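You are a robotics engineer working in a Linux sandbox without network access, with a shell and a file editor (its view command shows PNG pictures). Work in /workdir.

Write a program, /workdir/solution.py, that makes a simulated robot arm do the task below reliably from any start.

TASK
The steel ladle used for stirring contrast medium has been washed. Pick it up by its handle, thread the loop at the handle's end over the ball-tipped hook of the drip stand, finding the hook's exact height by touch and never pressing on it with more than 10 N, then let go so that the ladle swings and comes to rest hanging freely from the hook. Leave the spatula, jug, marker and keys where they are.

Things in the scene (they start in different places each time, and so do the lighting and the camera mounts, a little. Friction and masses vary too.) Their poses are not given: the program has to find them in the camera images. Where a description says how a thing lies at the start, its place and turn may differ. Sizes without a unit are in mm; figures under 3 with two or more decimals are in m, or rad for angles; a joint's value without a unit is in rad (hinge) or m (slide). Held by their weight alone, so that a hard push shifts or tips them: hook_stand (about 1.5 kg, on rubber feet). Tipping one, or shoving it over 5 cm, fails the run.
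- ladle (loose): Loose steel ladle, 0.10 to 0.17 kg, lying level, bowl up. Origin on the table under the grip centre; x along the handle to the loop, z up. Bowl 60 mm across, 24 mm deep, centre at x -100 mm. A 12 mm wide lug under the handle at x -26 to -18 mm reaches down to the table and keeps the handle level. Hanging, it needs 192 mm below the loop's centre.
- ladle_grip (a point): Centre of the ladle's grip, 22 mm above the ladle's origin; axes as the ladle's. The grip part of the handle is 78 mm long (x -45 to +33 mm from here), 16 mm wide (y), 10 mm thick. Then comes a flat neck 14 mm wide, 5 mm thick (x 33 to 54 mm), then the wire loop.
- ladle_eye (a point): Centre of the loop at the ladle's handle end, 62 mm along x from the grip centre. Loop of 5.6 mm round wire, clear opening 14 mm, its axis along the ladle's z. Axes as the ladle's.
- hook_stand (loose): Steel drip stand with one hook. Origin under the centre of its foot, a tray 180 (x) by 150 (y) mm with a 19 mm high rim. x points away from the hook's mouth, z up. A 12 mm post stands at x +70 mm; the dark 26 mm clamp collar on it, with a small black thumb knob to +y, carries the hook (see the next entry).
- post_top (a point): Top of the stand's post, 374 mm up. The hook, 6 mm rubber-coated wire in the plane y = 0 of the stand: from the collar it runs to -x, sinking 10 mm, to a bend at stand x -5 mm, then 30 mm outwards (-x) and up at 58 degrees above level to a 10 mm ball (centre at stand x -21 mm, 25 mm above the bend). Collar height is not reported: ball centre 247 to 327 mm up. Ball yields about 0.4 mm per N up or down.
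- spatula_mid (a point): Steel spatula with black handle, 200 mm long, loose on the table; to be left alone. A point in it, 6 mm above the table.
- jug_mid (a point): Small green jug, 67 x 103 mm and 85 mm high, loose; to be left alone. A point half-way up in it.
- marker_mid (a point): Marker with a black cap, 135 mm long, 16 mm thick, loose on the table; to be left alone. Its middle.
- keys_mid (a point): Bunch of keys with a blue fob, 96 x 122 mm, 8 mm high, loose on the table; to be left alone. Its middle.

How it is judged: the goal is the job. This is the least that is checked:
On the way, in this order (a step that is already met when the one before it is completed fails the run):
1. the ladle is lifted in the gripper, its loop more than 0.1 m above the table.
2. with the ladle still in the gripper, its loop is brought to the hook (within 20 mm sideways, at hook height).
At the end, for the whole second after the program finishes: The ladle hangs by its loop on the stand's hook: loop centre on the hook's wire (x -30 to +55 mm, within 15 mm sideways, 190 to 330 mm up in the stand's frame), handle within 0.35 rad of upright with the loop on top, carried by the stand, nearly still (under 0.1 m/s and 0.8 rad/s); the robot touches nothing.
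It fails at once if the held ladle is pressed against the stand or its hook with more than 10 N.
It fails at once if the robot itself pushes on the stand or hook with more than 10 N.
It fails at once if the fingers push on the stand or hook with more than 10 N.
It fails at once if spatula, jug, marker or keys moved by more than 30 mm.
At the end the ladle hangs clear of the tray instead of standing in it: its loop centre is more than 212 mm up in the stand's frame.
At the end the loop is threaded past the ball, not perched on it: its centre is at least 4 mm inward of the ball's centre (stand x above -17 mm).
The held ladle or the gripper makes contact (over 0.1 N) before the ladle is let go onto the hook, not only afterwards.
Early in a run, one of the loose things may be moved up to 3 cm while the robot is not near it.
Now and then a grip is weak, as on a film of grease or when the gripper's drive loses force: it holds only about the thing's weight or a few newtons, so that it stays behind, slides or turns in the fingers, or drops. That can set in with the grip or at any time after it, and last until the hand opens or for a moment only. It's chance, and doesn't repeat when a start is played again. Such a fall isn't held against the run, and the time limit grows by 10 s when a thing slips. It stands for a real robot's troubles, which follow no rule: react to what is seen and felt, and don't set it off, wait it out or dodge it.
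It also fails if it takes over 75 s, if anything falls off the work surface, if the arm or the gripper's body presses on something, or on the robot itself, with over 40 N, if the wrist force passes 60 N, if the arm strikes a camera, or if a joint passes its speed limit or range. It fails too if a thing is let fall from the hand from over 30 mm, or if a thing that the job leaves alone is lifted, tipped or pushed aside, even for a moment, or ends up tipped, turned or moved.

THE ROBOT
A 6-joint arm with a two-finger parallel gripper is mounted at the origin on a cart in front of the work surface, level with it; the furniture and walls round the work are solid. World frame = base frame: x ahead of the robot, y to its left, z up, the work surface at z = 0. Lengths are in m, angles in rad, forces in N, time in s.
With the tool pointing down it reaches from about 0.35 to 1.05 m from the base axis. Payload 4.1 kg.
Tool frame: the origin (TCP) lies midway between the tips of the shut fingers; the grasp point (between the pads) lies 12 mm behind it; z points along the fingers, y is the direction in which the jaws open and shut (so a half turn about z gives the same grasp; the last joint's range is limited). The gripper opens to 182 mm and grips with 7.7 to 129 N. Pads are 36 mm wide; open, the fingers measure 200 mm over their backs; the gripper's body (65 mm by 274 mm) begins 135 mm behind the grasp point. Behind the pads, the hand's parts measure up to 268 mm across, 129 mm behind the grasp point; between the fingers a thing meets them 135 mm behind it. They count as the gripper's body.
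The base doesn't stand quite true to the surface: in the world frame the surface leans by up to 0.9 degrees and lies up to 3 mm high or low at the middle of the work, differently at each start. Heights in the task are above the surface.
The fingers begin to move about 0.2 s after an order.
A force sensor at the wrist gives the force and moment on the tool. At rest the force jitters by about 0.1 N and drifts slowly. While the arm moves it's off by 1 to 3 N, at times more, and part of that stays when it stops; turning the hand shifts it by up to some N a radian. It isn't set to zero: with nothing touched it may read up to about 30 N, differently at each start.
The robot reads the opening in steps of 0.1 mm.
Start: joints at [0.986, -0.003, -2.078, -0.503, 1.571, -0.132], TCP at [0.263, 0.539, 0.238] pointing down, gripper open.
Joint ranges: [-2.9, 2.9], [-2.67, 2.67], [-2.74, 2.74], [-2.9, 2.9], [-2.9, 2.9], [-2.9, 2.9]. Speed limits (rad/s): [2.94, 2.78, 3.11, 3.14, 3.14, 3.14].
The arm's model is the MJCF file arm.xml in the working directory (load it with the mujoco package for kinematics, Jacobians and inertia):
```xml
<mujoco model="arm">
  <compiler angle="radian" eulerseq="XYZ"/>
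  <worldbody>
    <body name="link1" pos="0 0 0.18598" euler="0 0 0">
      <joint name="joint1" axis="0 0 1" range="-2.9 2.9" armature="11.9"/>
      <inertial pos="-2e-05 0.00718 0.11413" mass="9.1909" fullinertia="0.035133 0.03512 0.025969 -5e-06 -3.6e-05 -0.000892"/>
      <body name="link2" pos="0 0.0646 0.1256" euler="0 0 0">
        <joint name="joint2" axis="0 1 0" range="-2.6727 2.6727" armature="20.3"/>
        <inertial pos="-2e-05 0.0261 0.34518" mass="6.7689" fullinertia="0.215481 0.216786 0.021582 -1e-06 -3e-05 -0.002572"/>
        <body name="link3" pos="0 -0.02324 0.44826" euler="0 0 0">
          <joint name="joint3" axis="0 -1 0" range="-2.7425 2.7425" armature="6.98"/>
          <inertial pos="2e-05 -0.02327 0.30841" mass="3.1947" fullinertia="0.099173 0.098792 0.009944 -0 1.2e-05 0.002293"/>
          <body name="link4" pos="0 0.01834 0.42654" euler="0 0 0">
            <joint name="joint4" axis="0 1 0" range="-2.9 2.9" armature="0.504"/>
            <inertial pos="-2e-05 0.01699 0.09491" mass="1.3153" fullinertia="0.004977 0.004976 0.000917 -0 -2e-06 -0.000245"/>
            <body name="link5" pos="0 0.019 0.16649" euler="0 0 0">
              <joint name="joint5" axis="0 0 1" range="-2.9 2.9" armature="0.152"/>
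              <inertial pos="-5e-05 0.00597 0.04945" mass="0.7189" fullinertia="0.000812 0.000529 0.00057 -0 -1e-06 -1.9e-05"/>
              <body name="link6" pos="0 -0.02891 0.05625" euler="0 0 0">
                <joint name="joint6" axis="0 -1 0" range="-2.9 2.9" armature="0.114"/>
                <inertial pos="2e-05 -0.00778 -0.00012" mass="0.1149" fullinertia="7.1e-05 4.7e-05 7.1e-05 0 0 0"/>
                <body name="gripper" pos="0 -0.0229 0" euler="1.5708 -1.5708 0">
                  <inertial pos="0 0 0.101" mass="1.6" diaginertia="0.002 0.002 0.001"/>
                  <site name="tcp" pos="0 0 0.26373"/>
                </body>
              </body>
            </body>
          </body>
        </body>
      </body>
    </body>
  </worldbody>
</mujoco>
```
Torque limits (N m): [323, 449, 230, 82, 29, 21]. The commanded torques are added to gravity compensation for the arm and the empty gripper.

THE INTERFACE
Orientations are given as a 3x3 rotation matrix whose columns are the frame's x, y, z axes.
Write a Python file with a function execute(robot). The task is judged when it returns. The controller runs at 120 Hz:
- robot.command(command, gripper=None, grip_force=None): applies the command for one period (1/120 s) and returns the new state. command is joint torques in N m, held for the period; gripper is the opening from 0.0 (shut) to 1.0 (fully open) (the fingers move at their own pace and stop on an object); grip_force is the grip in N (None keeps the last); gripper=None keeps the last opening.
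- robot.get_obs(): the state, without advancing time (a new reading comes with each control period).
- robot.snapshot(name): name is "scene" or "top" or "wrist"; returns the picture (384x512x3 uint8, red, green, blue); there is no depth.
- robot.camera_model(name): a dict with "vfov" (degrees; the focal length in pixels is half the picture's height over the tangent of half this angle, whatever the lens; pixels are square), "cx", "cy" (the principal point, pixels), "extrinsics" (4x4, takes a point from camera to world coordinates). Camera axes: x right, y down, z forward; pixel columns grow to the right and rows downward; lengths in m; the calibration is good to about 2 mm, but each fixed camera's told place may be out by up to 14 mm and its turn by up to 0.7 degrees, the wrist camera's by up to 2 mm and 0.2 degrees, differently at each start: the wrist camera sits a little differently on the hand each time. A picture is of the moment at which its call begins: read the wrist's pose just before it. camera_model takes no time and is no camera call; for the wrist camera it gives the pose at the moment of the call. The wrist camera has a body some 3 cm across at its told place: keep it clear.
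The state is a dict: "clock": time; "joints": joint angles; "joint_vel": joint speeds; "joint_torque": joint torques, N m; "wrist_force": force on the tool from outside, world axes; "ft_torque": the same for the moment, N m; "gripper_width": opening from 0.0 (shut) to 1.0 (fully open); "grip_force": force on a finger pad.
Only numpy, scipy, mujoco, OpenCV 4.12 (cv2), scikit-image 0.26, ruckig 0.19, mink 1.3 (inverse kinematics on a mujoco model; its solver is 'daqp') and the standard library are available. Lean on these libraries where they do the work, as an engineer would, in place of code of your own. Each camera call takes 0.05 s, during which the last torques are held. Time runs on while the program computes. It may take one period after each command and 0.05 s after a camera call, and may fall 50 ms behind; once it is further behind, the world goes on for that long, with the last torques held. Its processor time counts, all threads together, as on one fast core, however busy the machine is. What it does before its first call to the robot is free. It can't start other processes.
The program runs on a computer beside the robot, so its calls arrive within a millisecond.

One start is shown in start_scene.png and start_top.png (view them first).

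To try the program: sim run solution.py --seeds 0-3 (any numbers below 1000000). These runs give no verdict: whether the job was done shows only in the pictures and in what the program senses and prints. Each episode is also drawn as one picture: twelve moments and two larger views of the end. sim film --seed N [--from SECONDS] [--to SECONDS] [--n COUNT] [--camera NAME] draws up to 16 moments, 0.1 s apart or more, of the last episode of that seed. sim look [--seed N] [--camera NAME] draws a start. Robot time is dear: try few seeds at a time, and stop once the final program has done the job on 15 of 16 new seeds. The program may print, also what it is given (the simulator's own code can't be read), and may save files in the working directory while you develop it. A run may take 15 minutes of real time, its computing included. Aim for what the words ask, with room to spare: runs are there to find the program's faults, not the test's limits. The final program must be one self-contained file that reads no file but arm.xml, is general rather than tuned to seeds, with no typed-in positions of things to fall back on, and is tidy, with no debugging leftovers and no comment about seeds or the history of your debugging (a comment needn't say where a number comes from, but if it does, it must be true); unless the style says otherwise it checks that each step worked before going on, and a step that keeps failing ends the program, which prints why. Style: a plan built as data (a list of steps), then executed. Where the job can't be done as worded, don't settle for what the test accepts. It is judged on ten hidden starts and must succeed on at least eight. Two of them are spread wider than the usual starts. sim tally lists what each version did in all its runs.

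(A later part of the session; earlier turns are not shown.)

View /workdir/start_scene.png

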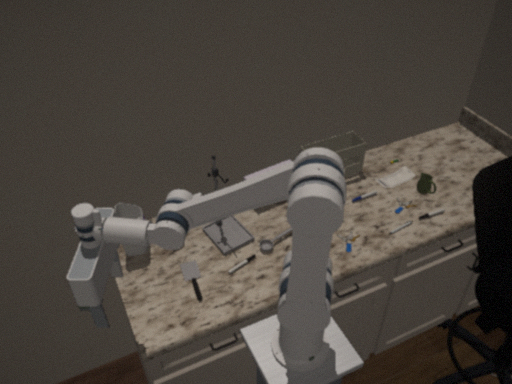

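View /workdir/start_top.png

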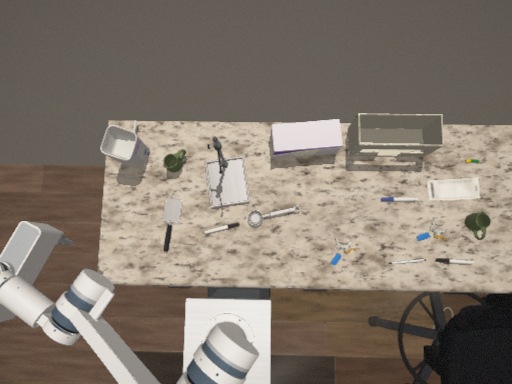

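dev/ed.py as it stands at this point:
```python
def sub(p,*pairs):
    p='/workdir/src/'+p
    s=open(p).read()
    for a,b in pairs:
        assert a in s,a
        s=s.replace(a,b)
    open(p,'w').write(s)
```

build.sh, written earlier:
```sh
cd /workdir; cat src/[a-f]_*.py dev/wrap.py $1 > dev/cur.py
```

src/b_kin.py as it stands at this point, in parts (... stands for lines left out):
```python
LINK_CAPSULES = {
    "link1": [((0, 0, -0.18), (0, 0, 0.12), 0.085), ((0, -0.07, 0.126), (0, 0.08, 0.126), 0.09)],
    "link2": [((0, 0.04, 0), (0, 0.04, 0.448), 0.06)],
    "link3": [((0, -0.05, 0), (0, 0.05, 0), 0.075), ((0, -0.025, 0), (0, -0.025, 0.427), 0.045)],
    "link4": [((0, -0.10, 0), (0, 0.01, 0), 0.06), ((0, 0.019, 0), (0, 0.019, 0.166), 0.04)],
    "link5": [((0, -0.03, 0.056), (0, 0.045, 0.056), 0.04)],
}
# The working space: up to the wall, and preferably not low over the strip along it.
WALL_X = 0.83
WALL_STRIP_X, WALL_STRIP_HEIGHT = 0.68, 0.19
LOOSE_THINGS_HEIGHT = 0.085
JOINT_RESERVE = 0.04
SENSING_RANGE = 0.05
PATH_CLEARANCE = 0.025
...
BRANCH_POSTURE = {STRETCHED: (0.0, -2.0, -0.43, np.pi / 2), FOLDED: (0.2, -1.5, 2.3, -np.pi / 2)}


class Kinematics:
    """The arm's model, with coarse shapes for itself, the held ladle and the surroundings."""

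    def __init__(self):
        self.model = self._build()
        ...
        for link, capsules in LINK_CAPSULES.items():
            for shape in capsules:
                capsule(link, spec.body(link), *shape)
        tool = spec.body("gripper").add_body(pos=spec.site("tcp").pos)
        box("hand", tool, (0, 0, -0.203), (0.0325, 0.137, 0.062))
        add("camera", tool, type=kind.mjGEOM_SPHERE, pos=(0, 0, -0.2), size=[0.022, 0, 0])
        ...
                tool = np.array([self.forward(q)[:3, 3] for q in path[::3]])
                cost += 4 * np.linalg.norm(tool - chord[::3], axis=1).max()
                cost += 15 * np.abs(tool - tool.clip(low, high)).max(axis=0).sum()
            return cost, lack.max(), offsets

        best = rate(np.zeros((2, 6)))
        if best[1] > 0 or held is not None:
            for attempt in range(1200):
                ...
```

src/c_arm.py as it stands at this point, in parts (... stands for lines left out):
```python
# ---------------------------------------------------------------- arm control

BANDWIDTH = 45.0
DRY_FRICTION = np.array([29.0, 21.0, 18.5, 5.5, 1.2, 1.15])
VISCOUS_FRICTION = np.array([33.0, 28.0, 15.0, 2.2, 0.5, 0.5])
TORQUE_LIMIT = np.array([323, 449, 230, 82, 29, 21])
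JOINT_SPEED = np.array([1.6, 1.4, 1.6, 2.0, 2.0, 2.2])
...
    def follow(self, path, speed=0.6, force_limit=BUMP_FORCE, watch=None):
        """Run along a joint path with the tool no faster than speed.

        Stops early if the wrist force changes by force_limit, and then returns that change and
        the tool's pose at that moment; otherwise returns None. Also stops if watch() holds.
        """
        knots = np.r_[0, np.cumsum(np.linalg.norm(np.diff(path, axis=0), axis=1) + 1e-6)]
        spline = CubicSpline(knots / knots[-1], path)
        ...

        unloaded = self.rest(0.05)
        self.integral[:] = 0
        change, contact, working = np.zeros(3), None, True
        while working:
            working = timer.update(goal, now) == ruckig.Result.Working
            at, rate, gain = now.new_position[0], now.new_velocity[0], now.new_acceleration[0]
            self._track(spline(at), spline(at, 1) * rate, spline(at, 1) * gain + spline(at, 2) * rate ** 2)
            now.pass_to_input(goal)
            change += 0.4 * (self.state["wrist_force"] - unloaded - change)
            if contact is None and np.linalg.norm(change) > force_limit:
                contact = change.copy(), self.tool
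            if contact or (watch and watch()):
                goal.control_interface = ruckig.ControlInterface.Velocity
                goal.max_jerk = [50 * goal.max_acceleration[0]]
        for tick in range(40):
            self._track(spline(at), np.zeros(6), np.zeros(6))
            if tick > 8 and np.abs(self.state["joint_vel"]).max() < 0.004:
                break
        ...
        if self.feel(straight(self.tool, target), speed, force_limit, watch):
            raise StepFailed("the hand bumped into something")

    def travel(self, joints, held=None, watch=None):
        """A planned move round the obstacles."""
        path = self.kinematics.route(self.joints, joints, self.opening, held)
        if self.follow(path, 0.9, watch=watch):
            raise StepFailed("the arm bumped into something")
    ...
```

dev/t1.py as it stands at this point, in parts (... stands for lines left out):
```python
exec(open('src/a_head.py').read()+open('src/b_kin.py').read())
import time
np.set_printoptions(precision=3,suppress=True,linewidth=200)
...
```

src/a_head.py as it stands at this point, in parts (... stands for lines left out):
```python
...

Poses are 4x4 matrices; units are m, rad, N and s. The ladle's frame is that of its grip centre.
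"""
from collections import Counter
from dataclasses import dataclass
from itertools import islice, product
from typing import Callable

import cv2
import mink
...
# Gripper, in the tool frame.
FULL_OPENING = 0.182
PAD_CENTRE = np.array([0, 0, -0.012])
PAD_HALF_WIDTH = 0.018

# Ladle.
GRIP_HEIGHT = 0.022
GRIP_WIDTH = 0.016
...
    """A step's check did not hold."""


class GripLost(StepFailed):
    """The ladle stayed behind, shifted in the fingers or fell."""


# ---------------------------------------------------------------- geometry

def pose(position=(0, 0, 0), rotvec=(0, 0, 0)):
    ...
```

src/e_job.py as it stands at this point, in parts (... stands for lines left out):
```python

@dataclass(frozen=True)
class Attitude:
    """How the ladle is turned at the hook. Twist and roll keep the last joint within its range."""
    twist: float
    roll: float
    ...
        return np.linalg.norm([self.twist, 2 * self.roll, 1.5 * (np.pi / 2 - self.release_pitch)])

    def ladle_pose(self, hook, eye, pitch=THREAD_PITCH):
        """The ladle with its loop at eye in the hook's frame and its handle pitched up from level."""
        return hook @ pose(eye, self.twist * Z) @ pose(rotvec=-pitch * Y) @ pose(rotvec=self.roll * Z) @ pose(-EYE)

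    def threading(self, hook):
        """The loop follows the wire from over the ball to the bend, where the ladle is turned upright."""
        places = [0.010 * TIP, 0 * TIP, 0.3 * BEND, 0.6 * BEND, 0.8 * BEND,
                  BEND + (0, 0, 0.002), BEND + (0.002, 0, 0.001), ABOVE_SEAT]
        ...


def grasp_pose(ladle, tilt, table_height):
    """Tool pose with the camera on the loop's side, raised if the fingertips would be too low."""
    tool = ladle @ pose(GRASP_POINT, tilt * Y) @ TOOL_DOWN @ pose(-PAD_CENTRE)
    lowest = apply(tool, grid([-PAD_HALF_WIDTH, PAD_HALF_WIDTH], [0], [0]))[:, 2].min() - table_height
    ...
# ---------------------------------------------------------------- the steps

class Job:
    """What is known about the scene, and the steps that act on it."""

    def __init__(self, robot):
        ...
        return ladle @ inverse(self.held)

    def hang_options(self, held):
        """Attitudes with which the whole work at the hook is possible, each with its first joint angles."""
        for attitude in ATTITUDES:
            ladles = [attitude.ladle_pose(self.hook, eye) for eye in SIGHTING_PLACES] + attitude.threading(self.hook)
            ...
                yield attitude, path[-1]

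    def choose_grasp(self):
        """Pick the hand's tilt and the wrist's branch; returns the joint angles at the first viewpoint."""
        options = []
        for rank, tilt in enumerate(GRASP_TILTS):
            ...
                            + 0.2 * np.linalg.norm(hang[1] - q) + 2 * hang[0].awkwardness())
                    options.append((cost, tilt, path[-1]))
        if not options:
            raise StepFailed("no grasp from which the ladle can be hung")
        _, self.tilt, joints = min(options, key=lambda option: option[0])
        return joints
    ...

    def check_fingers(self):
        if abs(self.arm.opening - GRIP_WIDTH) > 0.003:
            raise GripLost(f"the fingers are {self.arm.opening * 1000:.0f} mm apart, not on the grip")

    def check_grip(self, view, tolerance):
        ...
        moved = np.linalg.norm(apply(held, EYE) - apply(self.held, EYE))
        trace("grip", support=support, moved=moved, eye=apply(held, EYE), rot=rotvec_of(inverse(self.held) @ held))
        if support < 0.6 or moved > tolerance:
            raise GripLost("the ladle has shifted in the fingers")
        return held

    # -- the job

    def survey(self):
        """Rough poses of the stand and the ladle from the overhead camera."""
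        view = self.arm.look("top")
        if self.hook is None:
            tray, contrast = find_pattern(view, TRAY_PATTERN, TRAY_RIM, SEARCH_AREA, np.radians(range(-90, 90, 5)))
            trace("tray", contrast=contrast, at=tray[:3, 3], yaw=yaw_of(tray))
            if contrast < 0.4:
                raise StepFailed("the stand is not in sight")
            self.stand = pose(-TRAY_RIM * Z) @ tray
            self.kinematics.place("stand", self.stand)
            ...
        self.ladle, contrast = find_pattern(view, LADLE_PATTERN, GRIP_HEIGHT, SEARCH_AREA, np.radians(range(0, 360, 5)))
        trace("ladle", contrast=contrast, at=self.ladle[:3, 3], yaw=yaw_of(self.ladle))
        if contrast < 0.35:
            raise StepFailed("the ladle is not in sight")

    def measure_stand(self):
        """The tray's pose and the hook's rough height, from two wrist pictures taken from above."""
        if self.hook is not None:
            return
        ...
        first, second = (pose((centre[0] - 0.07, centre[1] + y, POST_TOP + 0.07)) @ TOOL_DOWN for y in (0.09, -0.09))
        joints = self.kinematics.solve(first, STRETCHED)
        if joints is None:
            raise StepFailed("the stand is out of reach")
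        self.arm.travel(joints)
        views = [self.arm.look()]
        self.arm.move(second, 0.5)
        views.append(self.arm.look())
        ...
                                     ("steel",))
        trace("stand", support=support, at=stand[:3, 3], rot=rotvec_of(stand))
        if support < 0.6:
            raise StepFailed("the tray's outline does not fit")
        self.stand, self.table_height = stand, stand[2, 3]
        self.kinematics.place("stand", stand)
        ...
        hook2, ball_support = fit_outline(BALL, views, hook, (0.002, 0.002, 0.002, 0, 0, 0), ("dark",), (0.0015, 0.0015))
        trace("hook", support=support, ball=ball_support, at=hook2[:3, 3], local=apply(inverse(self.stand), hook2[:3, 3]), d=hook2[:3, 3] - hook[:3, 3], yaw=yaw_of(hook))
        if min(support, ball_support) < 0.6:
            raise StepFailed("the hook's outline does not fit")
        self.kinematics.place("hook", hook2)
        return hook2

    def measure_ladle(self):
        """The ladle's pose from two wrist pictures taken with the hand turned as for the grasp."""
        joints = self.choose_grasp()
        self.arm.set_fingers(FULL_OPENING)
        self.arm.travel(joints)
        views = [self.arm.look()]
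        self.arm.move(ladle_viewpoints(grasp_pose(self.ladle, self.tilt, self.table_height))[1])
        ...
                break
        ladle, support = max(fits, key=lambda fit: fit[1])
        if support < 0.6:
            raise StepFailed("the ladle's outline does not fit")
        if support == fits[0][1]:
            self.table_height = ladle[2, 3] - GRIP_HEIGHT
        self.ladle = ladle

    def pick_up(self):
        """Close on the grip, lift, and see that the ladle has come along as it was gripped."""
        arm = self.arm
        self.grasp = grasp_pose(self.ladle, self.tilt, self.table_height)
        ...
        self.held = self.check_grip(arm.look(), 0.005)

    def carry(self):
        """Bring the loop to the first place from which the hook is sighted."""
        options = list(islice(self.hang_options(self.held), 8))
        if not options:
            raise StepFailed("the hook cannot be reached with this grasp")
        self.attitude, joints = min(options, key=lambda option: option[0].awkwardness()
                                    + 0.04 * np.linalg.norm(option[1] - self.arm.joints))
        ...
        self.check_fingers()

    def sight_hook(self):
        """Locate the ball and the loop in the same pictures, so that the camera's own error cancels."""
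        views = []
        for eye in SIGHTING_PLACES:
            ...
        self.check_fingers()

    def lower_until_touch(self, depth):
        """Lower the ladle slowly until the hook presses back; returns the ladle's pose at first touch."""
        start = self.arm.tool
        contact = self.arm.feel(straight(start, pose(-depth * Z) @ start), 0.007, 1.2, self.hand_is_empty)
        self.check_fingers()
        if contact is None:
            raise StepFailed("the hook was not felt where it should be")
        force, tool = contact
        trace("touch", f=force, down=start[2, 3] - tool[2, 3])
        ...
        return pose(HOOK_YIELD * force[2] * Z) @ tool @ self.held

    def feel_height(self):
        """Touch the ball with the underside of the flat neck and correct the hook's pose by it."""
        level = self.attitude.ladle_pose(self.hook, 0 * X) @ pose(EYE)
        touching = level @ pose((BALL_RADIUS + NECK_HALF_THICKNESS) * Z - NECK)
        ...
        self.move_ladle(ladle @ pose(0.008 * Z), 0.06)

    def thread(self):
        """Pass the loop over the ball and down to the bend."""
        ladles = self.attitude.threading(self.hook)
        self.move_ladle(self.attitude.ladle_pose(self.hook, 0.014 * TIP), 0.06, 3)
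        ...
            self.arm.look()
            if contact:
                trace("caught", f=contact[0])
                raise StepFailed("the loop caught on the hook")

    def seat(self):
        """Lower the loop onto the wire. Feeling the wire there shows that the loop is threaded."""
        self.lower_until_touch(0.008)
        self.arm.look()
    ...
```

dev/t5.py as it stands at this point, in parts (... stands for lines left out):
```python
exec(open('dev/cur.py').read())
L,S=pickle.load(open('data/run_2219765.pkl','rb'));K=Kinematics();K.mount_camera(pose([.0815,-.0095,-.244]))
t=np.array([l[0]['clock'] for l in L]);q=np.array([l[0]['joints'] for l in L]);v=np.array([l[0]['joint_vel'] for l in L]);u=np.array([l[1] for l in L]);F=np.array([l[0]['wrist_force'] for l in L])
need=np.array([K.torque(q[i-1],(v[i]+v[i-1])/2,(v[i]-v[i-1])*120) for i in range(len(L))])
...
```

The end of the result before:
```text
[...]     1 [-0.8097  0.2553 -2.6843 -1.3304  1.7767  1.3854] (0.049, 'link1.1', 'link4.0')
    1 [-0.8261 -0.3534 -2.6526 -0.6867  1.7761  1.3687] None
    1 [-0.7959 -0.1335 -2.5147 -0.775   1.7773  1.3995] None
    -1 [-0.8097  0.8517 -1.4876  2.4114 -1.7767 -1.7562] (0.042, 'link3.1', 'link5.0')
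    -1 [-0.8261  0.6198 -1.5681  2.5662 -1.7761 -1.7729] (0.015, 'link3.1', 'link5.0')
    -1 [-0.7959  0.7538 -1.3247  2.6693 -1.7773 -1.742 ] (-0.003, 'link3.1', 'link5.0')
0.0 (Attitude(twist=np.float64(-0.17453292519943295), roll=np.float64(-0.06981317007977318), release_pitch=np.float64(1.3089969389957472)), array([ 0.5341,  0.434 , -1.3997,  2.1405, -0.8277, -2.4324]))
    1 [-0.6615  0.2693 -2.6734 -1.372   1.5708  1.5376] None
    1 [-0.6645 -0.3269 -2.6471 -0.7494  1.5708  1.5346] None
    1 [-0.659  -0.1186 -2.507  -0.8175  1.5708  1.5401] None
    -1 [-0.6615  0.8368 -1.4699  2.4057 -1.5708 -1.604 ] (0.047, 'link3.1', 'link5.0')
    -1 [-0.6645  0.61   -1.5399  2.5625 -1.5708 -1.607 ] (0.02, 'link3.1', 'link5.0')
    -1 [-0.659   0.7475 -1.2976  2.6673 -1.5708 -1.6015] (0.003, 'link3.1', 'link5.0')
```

```bash
cd /workdir; python - <<'E'
import sys;sys.path.insert(0,'dev')
from ed import sub
sub('b_kin.py',
('''"link3": [((0, -0.05, 0), (0, 0.05, 0), 0.075), ((0, -0.025, 0), (0, -0.025, 0.427), 0.045)],''','''"link3": [((0, -0.05, 0), (0, 0.05, 0), 0.075)],'''),
('''(0, 0.045, 0.056), 0.04)],
}
''','''(0, 0.05, 0.056), 0.033)],
}
FOREARM_BOX = (0, -0.028, 0.213), (0.052, 0.024, 0.213)
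'''),
('''        tool = spec.body("gripper")''','''        box("link3", spec.body("link3"), *FOREARM_BOX)
        tool = spec.body("gripper")'''),
('JOINT_RESERVE = 0.04','JOINT_RESERVE = 0.03'))
sub('c_arm.py',('[29.0, 21.0, 18.5, 5.5, 1.2, 1.15]','[30.0, 24.0, 18.5, 5.6, 2.15, 1.2]'),('[33.0, 28.0, 15.0, 2.2, 0.5, 0.5]','[35.0, 29.0, 17.0, 2.2, 1.1, 0.5]'))
E
cat > dev/p2.py <<'E'

def _ex(robot):
    K=Kinematics();arm=Arm(robot,K)
    arm.travel(np.array([0.5,0.3,-1.2,2.2,-1.57,0]))
    for q4,q5,q6 in [(2.85,-1.57,0),(2.8,-1.8,-1.8),(2.72,-2.0,-1.9),(2.75,-1.3,-2.6)]:
        g=np.array([0.5,0.3,-1.2,q4,q5,q6]);n=len(robot.log)
        arm.follow(np.array([arm.joints,g]),0.15)
        print(K.clearances([g],.18),(arm.joints-g)*1e3,np.abs([l[1] for l in robot.log[n:]]).max(0))
        arm.look('top');arm.look('scene')
E
sh dev/build.sh dev/p2.py; cp m.png m2.png; sim run dev/cur.py --seeds 0
```

View /workdir/m2.png

```text
seed 0: ran (9.82 s)
  peaks (forces smoothed over 0.04 s; joint_speed as a share of its limit): {'wrist_N': 2.4, 'joint_speed': 0.7}
  printed:
    [0.0083] [ 0.0546  0.0127  0.0187 -0.1262  0.2236 -0.0211] [19.5857 33.1027  5.7686  8.1667  2.4923  0.1778]
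    [-0.003] [0.0525 0.0016 0.0111 0.0654 0.1197 0.4412] [16.4113 11.1065  3.5613  7.2292  2.7936  3.1285]
    [-0.0125] [ 0.0547  0.0276 -0.0009  0.057   0.1663  0.0808] [14.0787  8.6468  1.6834  7.2627  3.1653  1.5852]
    [0.0161] [ 0.0592  0.0178  0.0098 -0.0676 -0.1404  0.1732] [18.2027 13.5362  2.2943  7.1471  3.1921  1.7936]
    data/run_2220762.pkl
seed 0 drawn, picture: /workdir/pics/film_3_0.png
1 run
```

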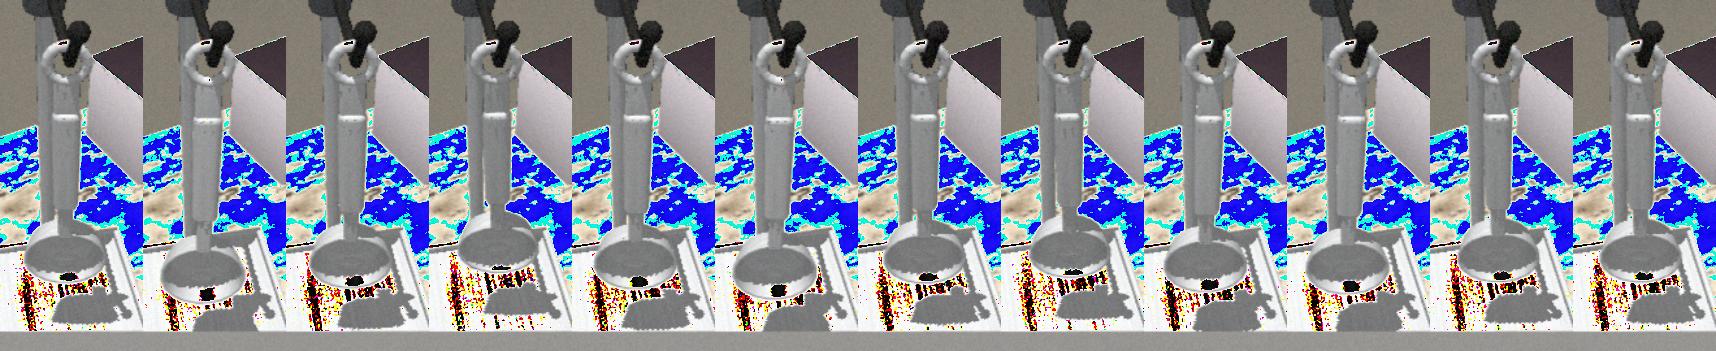

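```bash
cd /workdir; python - <<'E'
import sys;sys.path.insert(0,'dev')
from ed import sub
sub('b_kin.py',('((0, -0.03, 0.056), (0, 0.05, 0.056), 0.033)','((0, -0.03, 0.056), (0, 0.04, 0.056), 0.03)'))
s=open('src/b_kin.py').read()
i=s.index("        best = rate(np.zeros((2, 6)))")
s=s[:i]+'''        def nudge(size):
            offsets = size * self.random.normal(size=(2, 6)) * (self.random.random(6) < 0.5)
            return offsets[[0, self.random.integers(2)]]

        if held is None and rate(np.zeros((2, 6))).lack == 0:
            return line
        results = []
        for restart in range(5):
            best = min(rate(nudge(size)) for size in np.linspace(0.2 * restart, 1.0, 50))
            for size in self.random.choice([0.05, 0.15, 0.5], 100 if held is None and not restart else 300):
                best = min(best, rate(np.array(best.offsets) + nudge(size)))
            results.append(best)
            if best.lack < 0.008:
                break
        best = min(results, key=lambda result: result.lack)
        if best.lack > 0.015:
            raise StepFailed("no free path for the arm")
        return line + bulge @ best.offsets

'''
s=s.replace("return cost, lack.max(), offsets","return Rating(cost, lack.max(), offsets.tolist())")
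s=s.replace('''

class Kinematics:''','''
Rating = namedtuple("Rating", "cost lack offsets")


class Kinematics:''')
open('src/b_kin.py','w').write(s)
sub('a_head.py',('import Counter','import Counter, namedtuple'))
sub('c_arm.py',('''            working = timer.update(goal, now) == ruckig.Result.Working
            at, rate, gain = now.new_position[0], now.new_velocity[0], now.new_acceleration[0]
''','''            at, rate = goal.current_position[0], goal.current_velocity[0]
            working = timer.update(goal, now) == ruckig.Result.Working
            gain = (now.new_velocity[0] - rate) / DT
'''),('self._track(spline(at), np.zeros(6), np.zeros(6))','self._track(spline(now.new_position[0]), np.zeros(6), np.zeros(6))'),
('''        Stops early if the wrist force changes by force_limit, and then returns that change and
        the tool's pose at that moment; otherwise returns None. Also stops if watch() holds.
''','''        Stops early if watch() holds or the wrist force changes by force_limit; returns whether
        the force stopped it.
'''),('np.zeros(3), None, True','np.zeros(3), False, True'),
('''            if contact is None and np.linalg.norm(change) > force_limit:
                contact = change.copy(), self.tool
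''','''            contact = contact or np.linalg.norm(change) > force_limit
'''),('change += 0.4 *','change += 0.3 *'))
E
cat > src/e_job.py <<'E'

# ---------------------------------------------------------------- grasp and hang geometry

GRASP_POINT = np.array([-0.025, 0, 0])  # on the grip, towards the centre of mass
GRASP_TILTS = np.radians([25, 35, 12, 0])  # of the hand towards the loop, in order of preference
GRASP_OPENING = 0.040
GRIP_FORCE = 50.0
FINGERTIP_CLEARANCE = 0.006
HOVER = 0.12
UPTURNED_GRIP_HEIGHT = 0.006

TOUCH_FORCE = 1.5
THREAD_FORCE_LIMIT = 3.5
THREAD_PITCH = np.radians(57)
HANGING_PITCH = np.radians(87)

# Places for the loop's centre, in the hook's frame.
TIP = unit(-BEND)
SIGHTING_PLACES = np.array([(-0.05, 0.04, 0.045), (-0.05, -0.04, 0.045)])
OVER_BALL = 0.014 * TIP
ABOVE_SEAT = BEND + (0.003, 0, 0.0005)
SEAT = BEND + (0.003, 0, -0.004)


@dataclass(frozen=True)
class Attitude:
    """How the ladle is turned at the hook. Twist and roll keep the last joint within its range."""
    twist: float
    roll: float
    release_pitch: float

    def awkwardness(self):
        return np.linalg.norm([self.twist, 2 * self.roll, 1.5 * (HANGING_PITCH - self.release_pitch)])

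    def ladle_pose(self, hook, eye, pitch=THREAD_PITCH):
        """The ladle with its loop at eye in the hook's frame and its handle pitched up from level."""
        return hook @ pose(eye, self.twist * Z) @ pose(rotvec=-pitch * Y) @ pose(rotvec=self.roll * Z) @ pose(-EYE)

    def threading(self, hook):
        """The loop follows the wire from over the ball to the bend, where the ladle is turned upright."""
        places = [OVER_BALL, 0 * BEND, 0.35 * BEND, 0.7 * BEND, 0.85 * BEND,
                  BEND + (0, 0, 0.002), BEND + (0.002, 0, 0.001), ABOVE_SEAT]
        turned = [0, 0, 0, 0, 0.08, 0.25, 0.6, 1]
        return [self.ladle_pose(hook, eye, THREAD_PITCH + share * (self.release_pitch - THREAD_PITCH))
                for eye, share in zip(places, turned)]


ATTITUDES = sorted((Attitude(*np.radians(angles)) for angles in
                    product(range(-20, 21, 5), range(-12, 13, 4), (82, 75, 68))), key=Attitude.awkwardness)


def grasp_pose(ladle, tilt, table_height):
    """Tool pose with the camera on the loop's side, raised if the fingertips would be too low."""
    tool = ladle @ pose(GRASP_POINT, tilt * Y) @ TOOL_DOWN @ pose(-PAD_CENTRE)
    lowest = apply(tool, grid([-PAD_HALF_WIDTH, PAD_HALF_WIDTH], [0], [0]))[:, 2].min() - table_height
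    wanted = min(FINGERTIP_CLEARANCE, (apply(ladle, GRASP_POINT)[2] - table_height) / 3)
    return pose(max(0, wanted - lowest) * Z) @ tool


def ladle_viewpoints(grasp):
    """Two tool poses above the grasp, turned like it, from which the whole ladle is in the picture."""
    return [pose(HOVER / 2 * Z) @ grasp @ pose((0, side * 0.03, -HOVER / 2)) for side in (1, -1)]


# ---------------------------------------------------------------- the steps

class Job:
    """What is known about the scene, and the steps that act on it."""

    def __init__(self, robot):
        self.kinematics = Kinematics()
        self.arm = Arm(robot, self.kinematics)
        self.kinematics.mount_camera(inverse(self.arm.tool) @ robot.camera_model("wrist")["extrinsics"])
        self.home = self.arm.joints
        self.stand = self.hook = self.ladle = None
        self.table_height = 0.0
        self.tilt = self.grasp = self.joints_over_grasp = self.attitude = None
        self.held = None  # the ladle's pose in the tool frame

    # -- choosing how to hold the ladle

    def hang_options(self, held):
        """Attitudes with which the whole work at the hook is possible, each with its first joint angles."""
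        kinematics = self.kinematics
        for attitude in ATTITUDES:
            ladles = [attitude.ladle_pose(self.hook, eye) for eye in SIGHTING_PLACES] + attitude.threading(self.hook)
            tools = [ladle @ inverse(held) for ladle in ladles]
            last = kinematics.solve(tools[-1], FOLDED)
            path = None if last is None else kinematics.trace(last, tools[-2::-1])
            if (path is not None and (np.abs(path) < kinematics.limit - 0.05).all()
                    and kinematics.clearances(path, GRIP_WIDTH, ignore=["things", "strip"]).min() > 0.005):
                yield attitude, path[-1]

    def choose_grasp(self):
        """Pick the hand's tilt and the wrist's branch; returns the joint angles at the first viewpoint."""
        kinematics, options = self.kinematics, []
        for rank, tilt in enumerate(GRASP_TILTS):
            grasp = grasp_pose(self.ladle, tilt, self.table_height)
            poses = straight(grasp, pose(HOVER * Z) @ grasp, 4) + ladle_viewpoints(grasp)[::-1]
            hang = next(self.hang_options(inverse(grasp) @ self.ladle), None)
            for branch in (FOLDED, STRETCHED) if hang else ():
                q = kinematics.solve(grasp, branch)
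                path = None if q is None else kinematics.trace(q, poses)
                if path is None or (np.abs(path) > kinematics.limit - (0, 0, 0.02, 0.03, 0.03, 0.07)).any():
                    continue
                gap, strip_gap = (min(kinematics.clearances(path[:5], GRASP_OPENING, ignore=ignore).min(),
                                      kinematics.clearances(path[4:], FULL_OPENING, ignore=ignore).min())
                                  for ignore in (["things", "strip"], ["things"]))
                if gap > 0.003:
                    cost = (0.3 * rank + 100 * max(0, 0.03 - gap) + 30 * max(0, -strip_gap)
                            + 0.2 * np.linalg.norm(hang[1] - q) + 3 * hang[0].awkwardness())
                    options.append((cost, tilt, path[-1]))
        if not options:
            raise StepFailed("no grasp from which the ladle can be hung")
        _, self.tilt, joints = min(options, key=lambda option: option[0])
        return joints

    # -- checks on the grip

    def hand_is_empty(self):
        return self.arm.opening < 0.003

    def check_fingers(self):
        if abs(self.arm.opening - GRIP_WIDTH) > 0.003:
            raise StepFailed(f"the fingers are {self.arm.opening * 1000:.0f} mm apart, not on the grip")

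    def check_grip(self, view, tolerance):
        """Measure the ladle in the hand; its loop must be within tolerance of where it was."""
        self.check_fingers()
        tool = self.arm.tool
        ladle, support = fit_outline(HANDLE, [view], tool @ self.held, (0.002, 0.002, 0.0007, 0.01, 0.01, 0.01),
                                     ("steel", "any"), (0.004, 0.002, 0.0015))
        held = inverse(tool) @ ladle
        moved = np.linalg.norm(apply(held, EYE) - apply(self.held, EYE))
        trace("grip", support=support, moved=moved, eye=apply(held, EYE), rot=rotvec_of(inverse(self.held) @ held))
        if support < 0.6 or moved > tolerance:
            raise StepFailed("the ladle has shifted in the fingers")
        return held

    # -- moves with the ladle

    def tool_for(self, ladle):
        return ladle @ inverse(self.held)

    def move_ladle(self, ladle, speed, force_limit=6.0):
        target = self.tool_for(ladle)
        if np.abs(target - self.arm.tool).max() > 0.001:
            self.arm.move(target, speed, force_limit, self.hand_is_empty)
        self.check_fingers()

    def lower_until_touch(self, depth):
        """Lower the ladle slowly until the hook presses back; returns the ladle's pose at first touch.

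        The force that stops a move is noisy, so it is measured again at rest.
        """
        arm = self.arm
        unloaded, bottom = arm.rest(0.1), pose(-depth * Z) @ arm.tool
        for _ in range(3):
            stopped = arm.feel(straight(arm.tool, bottom), 0.007, TOUCH_FORCE, self.hand_is_empty)
            self.check_fingers()
            force = arm.rest(0.1) - unloaded
            trace("touch", f=force, down=bottom[2, 3] + depth - arm.tool[2, 3])
            if force[2] > TOUCH_FORCE / 2:
                return pose(HOOK_YIELD * force[2] * Z) @ arm.tool @ self.held
            if not stopped or np.linalg.norm(force) > TOUCH_FORCE:
                break
        raise StepFailed("the hook was not felt where it should be")

    def locate_hook(self, views, guess, spans):
        hook, support = fit_outline(HOOK, views, find_hook(views, guess, spans),
                                    (0.005, 0.005, 0.005, 0.002, 0.005, 0.02), ("dark",), (0.004, 0.002, 0.0015))
        hook, ball_support = fit_outline(BALL, views, hook, (0.002, 0.002, 0.002, 0, 0, 0), ("dark",), (0.0015, 0.0015))
        trace("hook", support=support, ball=ball_support, at=hook[:3, 3], local=apply(inverse(self.stand), hook[:3, 3]), yaw=yaw_of(hook))
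        if min(support, ball_support) < 0.6:
            raise StepFailed("the hook's outline does not fit")
        self.hook = hook
        self.kinematics.place("hook", hook)

    # -- the job

    def survey(self):
        """Rough poses of the stand and the ladle from the overhead camera."""
        view = self.arm.look("top")
        if self.hook is None:
            tray, contrast = find_pattern(view, TRAY_PATTERN, TRAY_RIM, SEARCH_AREA, np.radians(range(-90, 90, 5)))
            trace("tray", contrast=contrast, at=tray[:3, 3], yaw=yaw_of(tray))
            if contrast < 0.3:
                raise StepFailed("the stand is not in sight")
            self.stand = pose(-TRAY_RIM * Z) @ tray
            self.kinematics.place("stand", self.stand)
            self.kinematics.place("hook", self.stand @ pose((BALL_X, 0, BALL_HEIGHTS[1])))
        self.ladle, contrast = find_pattern(view, LADLE_PATTERN, GRIP_HEIGHT, SEARCH_AREA, np.radians(range(0, 360, 5)))
        trace("ladle", contrast=contrast, at=self.ladle[:3, 3], yaw=yaw_of(self.ladle))
        if contrast < 0.3:
            raise StepFailed("the ladle is not in sight")

    def measure_stand(self):
        """The tray's pose and the hook's rough height, from two wrist pictures taken from above."""
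        if self.hook is not None:
            return
        centre = self.stand[:3, 3]
        first, second = (pose((centre[0] - 0.07, centre[1] + y, POST_TOP + 0.07)) @ TOOL_DOWN for y in (0.09, -0.09))
        joints = self.kinematics.solve(first, STRETCHED)
        if joints is None:
            raise StepFailed("the stand is out of reach")
        self.arm.travel(joints)
        views = [self.arm.look()]
        self.arm.move(second, 0.5)
        views.append(self.arm.look())
        tray, _ = find_pattern(views[1], TRAY_PATTERN, TRAY_RIM, [(c - 0.06, c + 0.06) for c in centre[:2]],
                               yaw_of(self.stand) + np.radians(range(-15, 16, 3)), 0.003)
        stand, support = fit_outline(TRAY, views, pose(-TRAY_RIM * Z) @ tray, (0.01, 0.01, 0.005, 0.003, 0.003, 0.1),
                                     ("steel",))
        trace("stand", support=support, at=stand[:3, 3], rot=rotvec_of(stand))
        if support < 0.6:
            raise StepFailed("the tray's outline does not fit")
        self.stand, self.table_height = stand, stand[2, 3]
        self.kinematics.place("stand", stand)
        guess = stand @ pose((BALL_X, 0, np.mean(BALL_HEIGHTS)))
        self.locate_hook(views, guess, (0.01, 0.01, np.ptp(BALL_HEIGHTS) / 2 + 0.02))

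    def measure_ladle(self):
        """The ladle's pose from two wrist pictures taken with the hand turned as for the grasp."""
        joints = self.choose_grasp()
        self.arm.set_fingers(FULL_OPENING)
        self.arm.travel(joints, FULL_OPENING)
        views = [self.arm.look()]
        self.arm.move(ladle_viewpoints(grasp_pose(self.ladle, self.tilt, self.table_height))[1])
        views.append(self.arm.look())
        # A ladle that has been dropped may lie bowl down; its height tells which way up it is.
        fits = []
        for up, height in ((1, GRIP_HEIGHT), (-1, UPTURNED_GRIP_HEIGHT)):
            guess, _ = find_pattern(views[1], LADLE_PATTERN, self.table_height + height,
                                    [(c - 0.06, c + 0.06) for c in self.ladle[:2, 3]],
                                    yaw_of(self.ladle) + np.radians(range(-30, 31, 3)), 0.003)
            ladle, support = fit_outline(LADLE[up], views, guess, (0.01, 0.01, 0.01, 0.02, 0.05, 0.1), ("steel",))
            trace("ladle fit", up=up, support=support, at=ladle[:3, 3], rot=rotvec_of(pose(rotvec=-yaw_of(ladle) * Z) @ ladle), tilt=self.tilt, q=joints)
            fits.append((support - 10 * abs(ladle[2, 3] - guess[2, 3]), support, ladle, ladle[2, 3] - height))
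        _, support, ladle, table_height = max(fits, key=lambda fit: fit[0])
        if support < 0.65:
            raise StepFailed("the ladle's outline does not fit")
        self.ladle = ladle
        self.grasp = grasp_pose(ladle, self.tilt, min(table_height, self.table_height + 0.008))

    def pick_up(self):
        """Close on the grip, lift, and see that the ladle has come along as it was gripped."""
        arm = self.arm
        arm.set_fingers(GRASP_OPENING)
        arm.move(pose(HOVER * Z) @ self.grasp)
        self.joints_over_grasp = arm.joints
        arm.await_fingers()
        arm.move(pose(0.025 * Z) @ self.grasp, 0.2, 10)
        arm.move(self.grasp, 0.05, 5)
        arm.set_fingers(0, GRIP_FORCE)
        arm.await_fingers()
        self.held = inverse(arm.tool) @ self.ladle
        trace("closed", w=arm.opening, f=arm.state["grip_force"])
        self.check_fingers()
        arm.move(pose(HOVER * Z) @ self.grasp, 0.2, watch=self.hand_is_empty)
        self.held = self.check_grip(arm.look(), 0.005)

    def carry(self):
        """Bring the loop to the first place from which the hook is sighted."""
        options = list(islice(self.hang_options(self.held), 8))
        if not options:
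            raise StepFailed("the hook cannot be reached with this grasp")
        self.attitude, joints = min(options, key=lambda option: option[0].awkwardness()
                                    + 0.03 * np.linalg.norm(option[1] - self.arm.joints))
        trace("carry", att=np.degrees([self.attitude.twist, self.attitude.roll, self.attitude.release_pitch]), q=joints)
        self.arm.travel(joints, GRIP_WIDTH, self.held, self.hand_is_empty)
        self.check_fingers()

    def sight_hook(self):
        """Locate the ball and the loop in the same pictures, so that the camera's own error cancels."""
        views, measured = [], []
        for eye in SIGHTING_PLACES:
            self.move_ladle(self.attitude.ladle_pose(self.hook, eye), 0.25)
            views.append(self.arm.look())
            measured.append(self.check_grip(views[-1], 0.003))
        self.held = straight(*measured, 2)[0]
        self.locate_hook(views, self.hook, (0.0375, 0.0375, 0.0075))

    def feel_height(self):
        """Touch the ball with the underside of the flat neck and correct the hook's pose by it."""
        reach = BALL_RADIUS + NECK_HALF_THICKNESS
        touching = self.attitude.ladle_pose(self.hook, 0 * X) @ pose(EYE - NECK + reach * Z)
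        self.move_ladle(pose(0.025 * Z) @ touching, 0.15)
        self.move_ladle(pose(0.008 * Z) @ touching, 0.05, THREAD_FORCE_LIMIT)
        view = self.arm.look()
        self.check_grip(view, 0.002)
        ladle = self.lower_until_touch(0.017)
        self.move_ladle(ladle @ pose(0.007 * Z), 0.06)
        self.check_grip(self.arm.look(), 0.002)
        # The pictures fix the ball well across the line of sight, so it is moved along that line.
        ball, normal = self.hook[:3, 3], ladle[:3, 2]
        sight = unit(ball - view.origin)
        self.hook = pose(sight * ((apply(ladle, NECK) - ball) @ normal - reach) / (sight @ normal)) @ self.hook
        print(f"ball felt at z = {self.hook[2, 3]:.4f} m, seen at {ball[2]:.4f} m")

    def line_up(self):
        self.move_ladle(self.attitude.ladle_pose(self.hook, OVER_BALL), 0.06, THREAD_FORCE_LIMIT)
        self.check_grip(self.arm.look(), 0.0015)

    def thread(self):
        """Pass the loop over the ball and down to the bend."""
        tools = [self.tool_for(ladle) for ladle in self.attitude.threading(self.hook)]
        for part, speed in ((tools[1:4], 0.02), (tools[4:], 0.05)):
            caught = self.arm.feel(part, speed, THREAD_FORCE_LIMIT, self.hand_is_empty)
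            self.check_fingers()
            if caught:
                raise StepFailed("the loop caught on the hook")

    def seat(self):
        """Lower the loop onto the wire. Feeling the wire there shows that the loop is threaded."""
        self.lower_until_touch(0.009)

    def let_go(self):
        self.held = None
        self.arm.set_fingers(0.09)
        self.arm.await_fingers()
        self.arm.move(self.arm.tool @ pose(-0.07 * Z), 0.15, 6)

    def see_hanging(self):
        """The ladle's pose if it is seen hanging from the hook, otherwise None."""
        view = self.arm.look()
        guess = Attitude(self.attitude.twist / 2, 0, 0).ladle_pose(self.hook, SEAT, HANGING_PITCH)
        ladle, support = fit_outline(LADLE[1], [view], guess, (0.002, 0.01, 0.01, 0.1, 0.1, 0.1), ("any",),
                                     (0.006, 0.004, 0.002, 0.0015))
        eye = apply(inverse(self.hook) @ ladle, EYE)
        trace("hang", support=support, eye=eye - SEAT, x=ladle[:3, 0], bowl=view.project(apply(ladle, BOWL)))
        return ladle if support > 0.6 and np.linalg.norm(eye - SEAT) < 0.012 else None

    def confirm(self):
        """Watch until the ladle hangs upright from the hook and its swing has died down."""
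        directions = []
        for _ in range(80):
            ladle = self.see_hanging()
            directions.append(np.full(3, np.nan) if ladle is None else ladle[:3, 0])
            if len(directions) >= 7 and np.ptp(directions[-7:], axis=0).max() < 0.04 and ladle[2, 0] > 0.97:
                return
            if len(directions) >= 25 and np.isnan(directions[-25:]).all():
                raise StepFailed("the ladle is not on the hook")
            self.arm.rest(0.05)
        print("the ladle is on the hook, but was not seen to come to rest")

    # -- recovery

    def unthread(self):
        """Take the loop back off the hook the way it came."""
        self.check_fingers()
        tools = [self.tool_for(ladle) for ladle in self.attitude.threading(self.hook)]
        nearest = np.argmin([np.abs(tool - self.arm.tool).max() for tool in tools])
        if self.arm.feel(tools[max(nearest - 1, 0)::-1], 0.04, 5.0, self.hand_is_empty):
            raise StepFailed("the loop does not come off the hook")
        self.check_fingers()

    def back_off(self):
        """Move clear of the hook and see whether the grip is still good."""
        arm = self.arm
        arm.move(pose(self.hook[:3, :3] @ (0.02 * TIP)) @ arm.tool, 0.08, 8)
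        arm.move(self.tool_for(self.attitude.ladle_pose(self.hook, SIGHTING_PLACES[0])), 0.15, 8)
        self.check_grip(arm.look(), 0.002)

    def put_down(self):
        """Lay the ladle back where it was, so that it can be gripped afresh."""
        arm = self.arm
        if self.held is None or self.hand_is_empty():
            raise StepFailed("the ladle is not in the hand")
        if np.linalg.norm(arm.tool[:2, 3] - self.grasp[:2, 3]) > 0.01:
            arm.travel(self.joints_over_grasp, GRIP_WIDTH, self.held, self.hand_is_empty)
        if self.hand_is_empty():
            raise StepFailed("the ladle fell on the way back")
        if arm.feel(straight(arm.tool, self.grasp), 0.06, 4.0):
            # The bowl has landed first: give the handle room to turn level in a light grip.
            arm.set_fingers(0, LIGHTEST_GRIP)
            arm.rest(0.3)
            height = arm.tool[2, 3] - self.grasp[2, 3]
            arm.feel(straight(arm.tool, pose(0.3 * height * self.ladle[:3, 0]) @ self.grasp), 0.05, 12.0)
        self.held = None
        arm.set_fingers(GRASP_OPENING)
        arm.await_fingers()
        arm.move(pose(HOVER * Z) @ arm.tool)

    def park(self):
        """Take the arm out of the overhead camera's view."""
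        arm = self.arm
        self.held = None
        arm.set_fingers(GRASP_OPENING)
        arm.await_fingers()
        if arm.tool[2, 3] < HOVER:
            arm.move(pose((HOVER + 0.01 - arm.tool[2, 3]) * Z) @ arm.tool)
        if np.abs(arm.joints - self.home).max() > 0.01:
            arm.travel(self.home, GRASP_OPENING)

E
cat > src/f_plan.py <<'E'

# ---------------------------------------------------------------- the plan

Step = namedtuple("Step", "action then if_failed")

PLAN = [
    Step(Job.survey, then=Job.measure_stand, if_failed=Job.park),
    Step(Job.measure_stand, then=Job.measure_ladle, if_failed=Job.park),
    Step(Job.measure_ladle, then=Job.pick_up, if_failed=Job.park),
    Step(Job.pick_up, then=Job.carry, if_failed=Job.put_down),
    Step(Job.carry, then=Job.sight_hook, if_failed=Job.put_down),
    Step(Job.sight_hook, then=Job.feel_height, if_failed=Job.back_off),
    Step(Job.feel_height, then=Job.line_up, if_failed=Job.back_off),
    Step(Job.line_up, then=Job.thread, if_failed=Job.back_off),
    Step(Job.thread, then=Job.seat, if_failed=Job.unthread),
    Step(Job.seat, then=Job.let_go, if_failed=Job.unthread),
    Step(Job.let_go, then=Job.confirm, if_failed=Job.confirm),
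    Step(Job.confirm, then=None, if_failed=Job.park),
    # Reached only after a failure.
    Step(Job.unthread, then=Job.back_off, if_failed=Job.let_go),
    Step(Job.back_off, then=Job.sight_hook, if_failed=Job.put_down),
    Step(Job.put_down, then=Job.measure_ladle, if_failed=Job.park),
    Step(Job.park, then=Job.survey, if_failed=Job.park),
]
TRIES = 3


def execute(robot):
    job = Job(robot)
    steps = {step.action: step for step in PLAN}
    failures = Counter()
    step = PLAN[0]
    while step:
        name = step.action.__name__
        trace(name)
        try:
            step.action(job)
            step = steps.get(step.then)
        except StepFailed as reason:
            print(f"{name} failed: {reason}")
            failures[name] += 1
            if failures[name] == TRIES:
                print(f"giving up: {name} failed {TRIES} times")
                return
            step = steps[step.if_failed]
    print("the ladle hangs on the hook")
E
python - <<'E'
import sys;sys.path.insert(0,'/workdir/dev')
from ed import sub
sub('a_head.py',('''

class GripLost(StepFailed):
    """The ladle stayed behind, shifted in the fingers or fell."""
''',''),('from typing import Callable\n',''),('PAD_HALF_WIDTH = 0.018\n','PAD_HALF_WIDTH = 0.018\nLIGHTEST_GRIP = 7.7\n'))
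sub('c_arm.py',('def travel(self, joints, held=None','def travel(self, joints, opening, held=None'),('joints, self.opening, held)','joints, opening, held)'))
sub('e_job.py',('''        self.arm.travel(joints)
''','''        self.arm.travel(joints, self.arm.opening)
'''))
E
sh dev/build.sh; cat > dev/t6.py <<'E'
exec(open('dev/cur.py').read())
L,S=pickle.load(open('data/run_2219765.pkl','rb'));K=Kinematics()
j=Job.__new__(Job);j.hook=pose([.5519,.0007,.3168],-.2927*Z);j.attitude=Attitude(np.radians(-10),0,0)
class A: pass
j.arm=A()
for s in S[13:]:
    j.arm.look=lambda:View(s[3],s[1],(K.forward(s[2]['joints']),s[2]['gripper_width']*.182));t=time.time();j.see_hanging()
print(time.time()-t)
E
python dev/t6.py; export OMP_NUM_THREADS=1; for i in 0 1 2 3; do python dev/t3.py $i 50 > /tmp/o$i & done; wait; cat /tmp/o? | grep -E "FAIL|gap (-|0.00)|gap [0-9.]+ (-|0.00)"; cat /tmp/o? | awk '{print}' | grep -o "tilt.*br ..\b" | sort | uniq -c;  cat /tmp/o? | grep -o "cpu [^]]*" | tr -d '[' | awk '{print $2+$3+$4+$5}' | sort -n | tail -4
```

```text
 0.00 hang support=0.7434 eye=[-0.0031  0.0018  0.0008] x=[ 0.023  -0.0061  0.9997] bowl=[270.0522 258.4663]
 0.00 hang support=0.5487 eye=[ 0.0046  0.0005 -0.0035] x=[ 0.0608 -0.0462  0.9971] bowl=[266.6945 261.41  ]
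 0.00 hang support=0.6991 eye=[-0.0002  0.0008 -0.001 ] x=[ 0.0478 -0.0244  0.9986] bowl=[269.6993 261.2029]
 0.00 hang support=0.6549 eye=[ 0.0019  0.0002 -0.0024] x=[ 0.064  -0.0209  0.9977] bowl=[271.776  261.8907]
 0.00 hang support=0.6106 eye=[ 0.0034  0.001  -0.003 ] x=[ 0.0226 -0.0049  0.9997] bowl=[269.6754 254.8194]
 0.00 hang support=0.6018 eye=[ 0.0055  0.0003 -0.0042] x=[ 0.0518 -0.0406  0.9978] bowl=[266.8241 259.476 ]
 0.00 hang support=0.7788 eye=[ 0.0009  0.0005 -0.0016] x=[ 0.0383 -0.0135  0.9992] bowl=[270.6384 258.5858]
 0.00 hang support=0.7434 eye=[ 0.0017  0.0001 -0.002 ] x=[0.0182 0.0022 0.9998] bowl=[271.7375 254.5298]
 0.00 hang support=0.5929 eye=[ 0.0013  0.0013 -0.0014] x=[ 0.0206 -0.0134  0.9997] bowl=[268.2945 256.0003]
 0.00 hang support=0.6637 eye=[ 0.0041  0.0005 -0.0033] x=[ 0.0752 -0.0512  0.9959] bowl=[267.1587 263.8232]
 0.00 hang support=0.7876 eye=[ 0.0011  0.0002 -0.0015] x=[ 0.0368 -0.0082  0.9993] bowl=[271.6582 257.7625]
 0.00 hang support=0.7434 eye=[ 0.0011  0.0003 -0.0017] x=[ 0.0364 -0.0078  0.9993] bowl=[271.514  257.8663]
0.023878812789916992
st [0.7  0.17]   10 la [0.5  0.16]   80 tilt 35 br  1 [15.  4. 82.] cpu [0.26 0.07 0.11 0.3 ] dur 1.0 2.4 gap 0.009 0.010 [0.46 0.09 0.14] [0.58 0.2  0.27]
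st [ 0.66 -0.07]  -11 la [ 0.52 -0.16]  110 FAIL no grasp from which the ladle can be hung
st [ 0.58 -0.04]    1 la [ 0.39 -0.18]  -21 tilt 12 br  1 FAIL no free path for the arm
st [ 0.52 -0.11]  -23 la [ 0.46 -0.28]  -27 FAIL no grasp from which the ladle can be hung
      1 tilt  0 br  1
     13 tilt 12 br  1
      2 tilt 12 br -1
    109 tilt 25 br  1
     54 tilt 25 br -1
      4 tilt 35 br  1
     15 tilt 35 br -1
1.64
1.73
1.86
1.99
```

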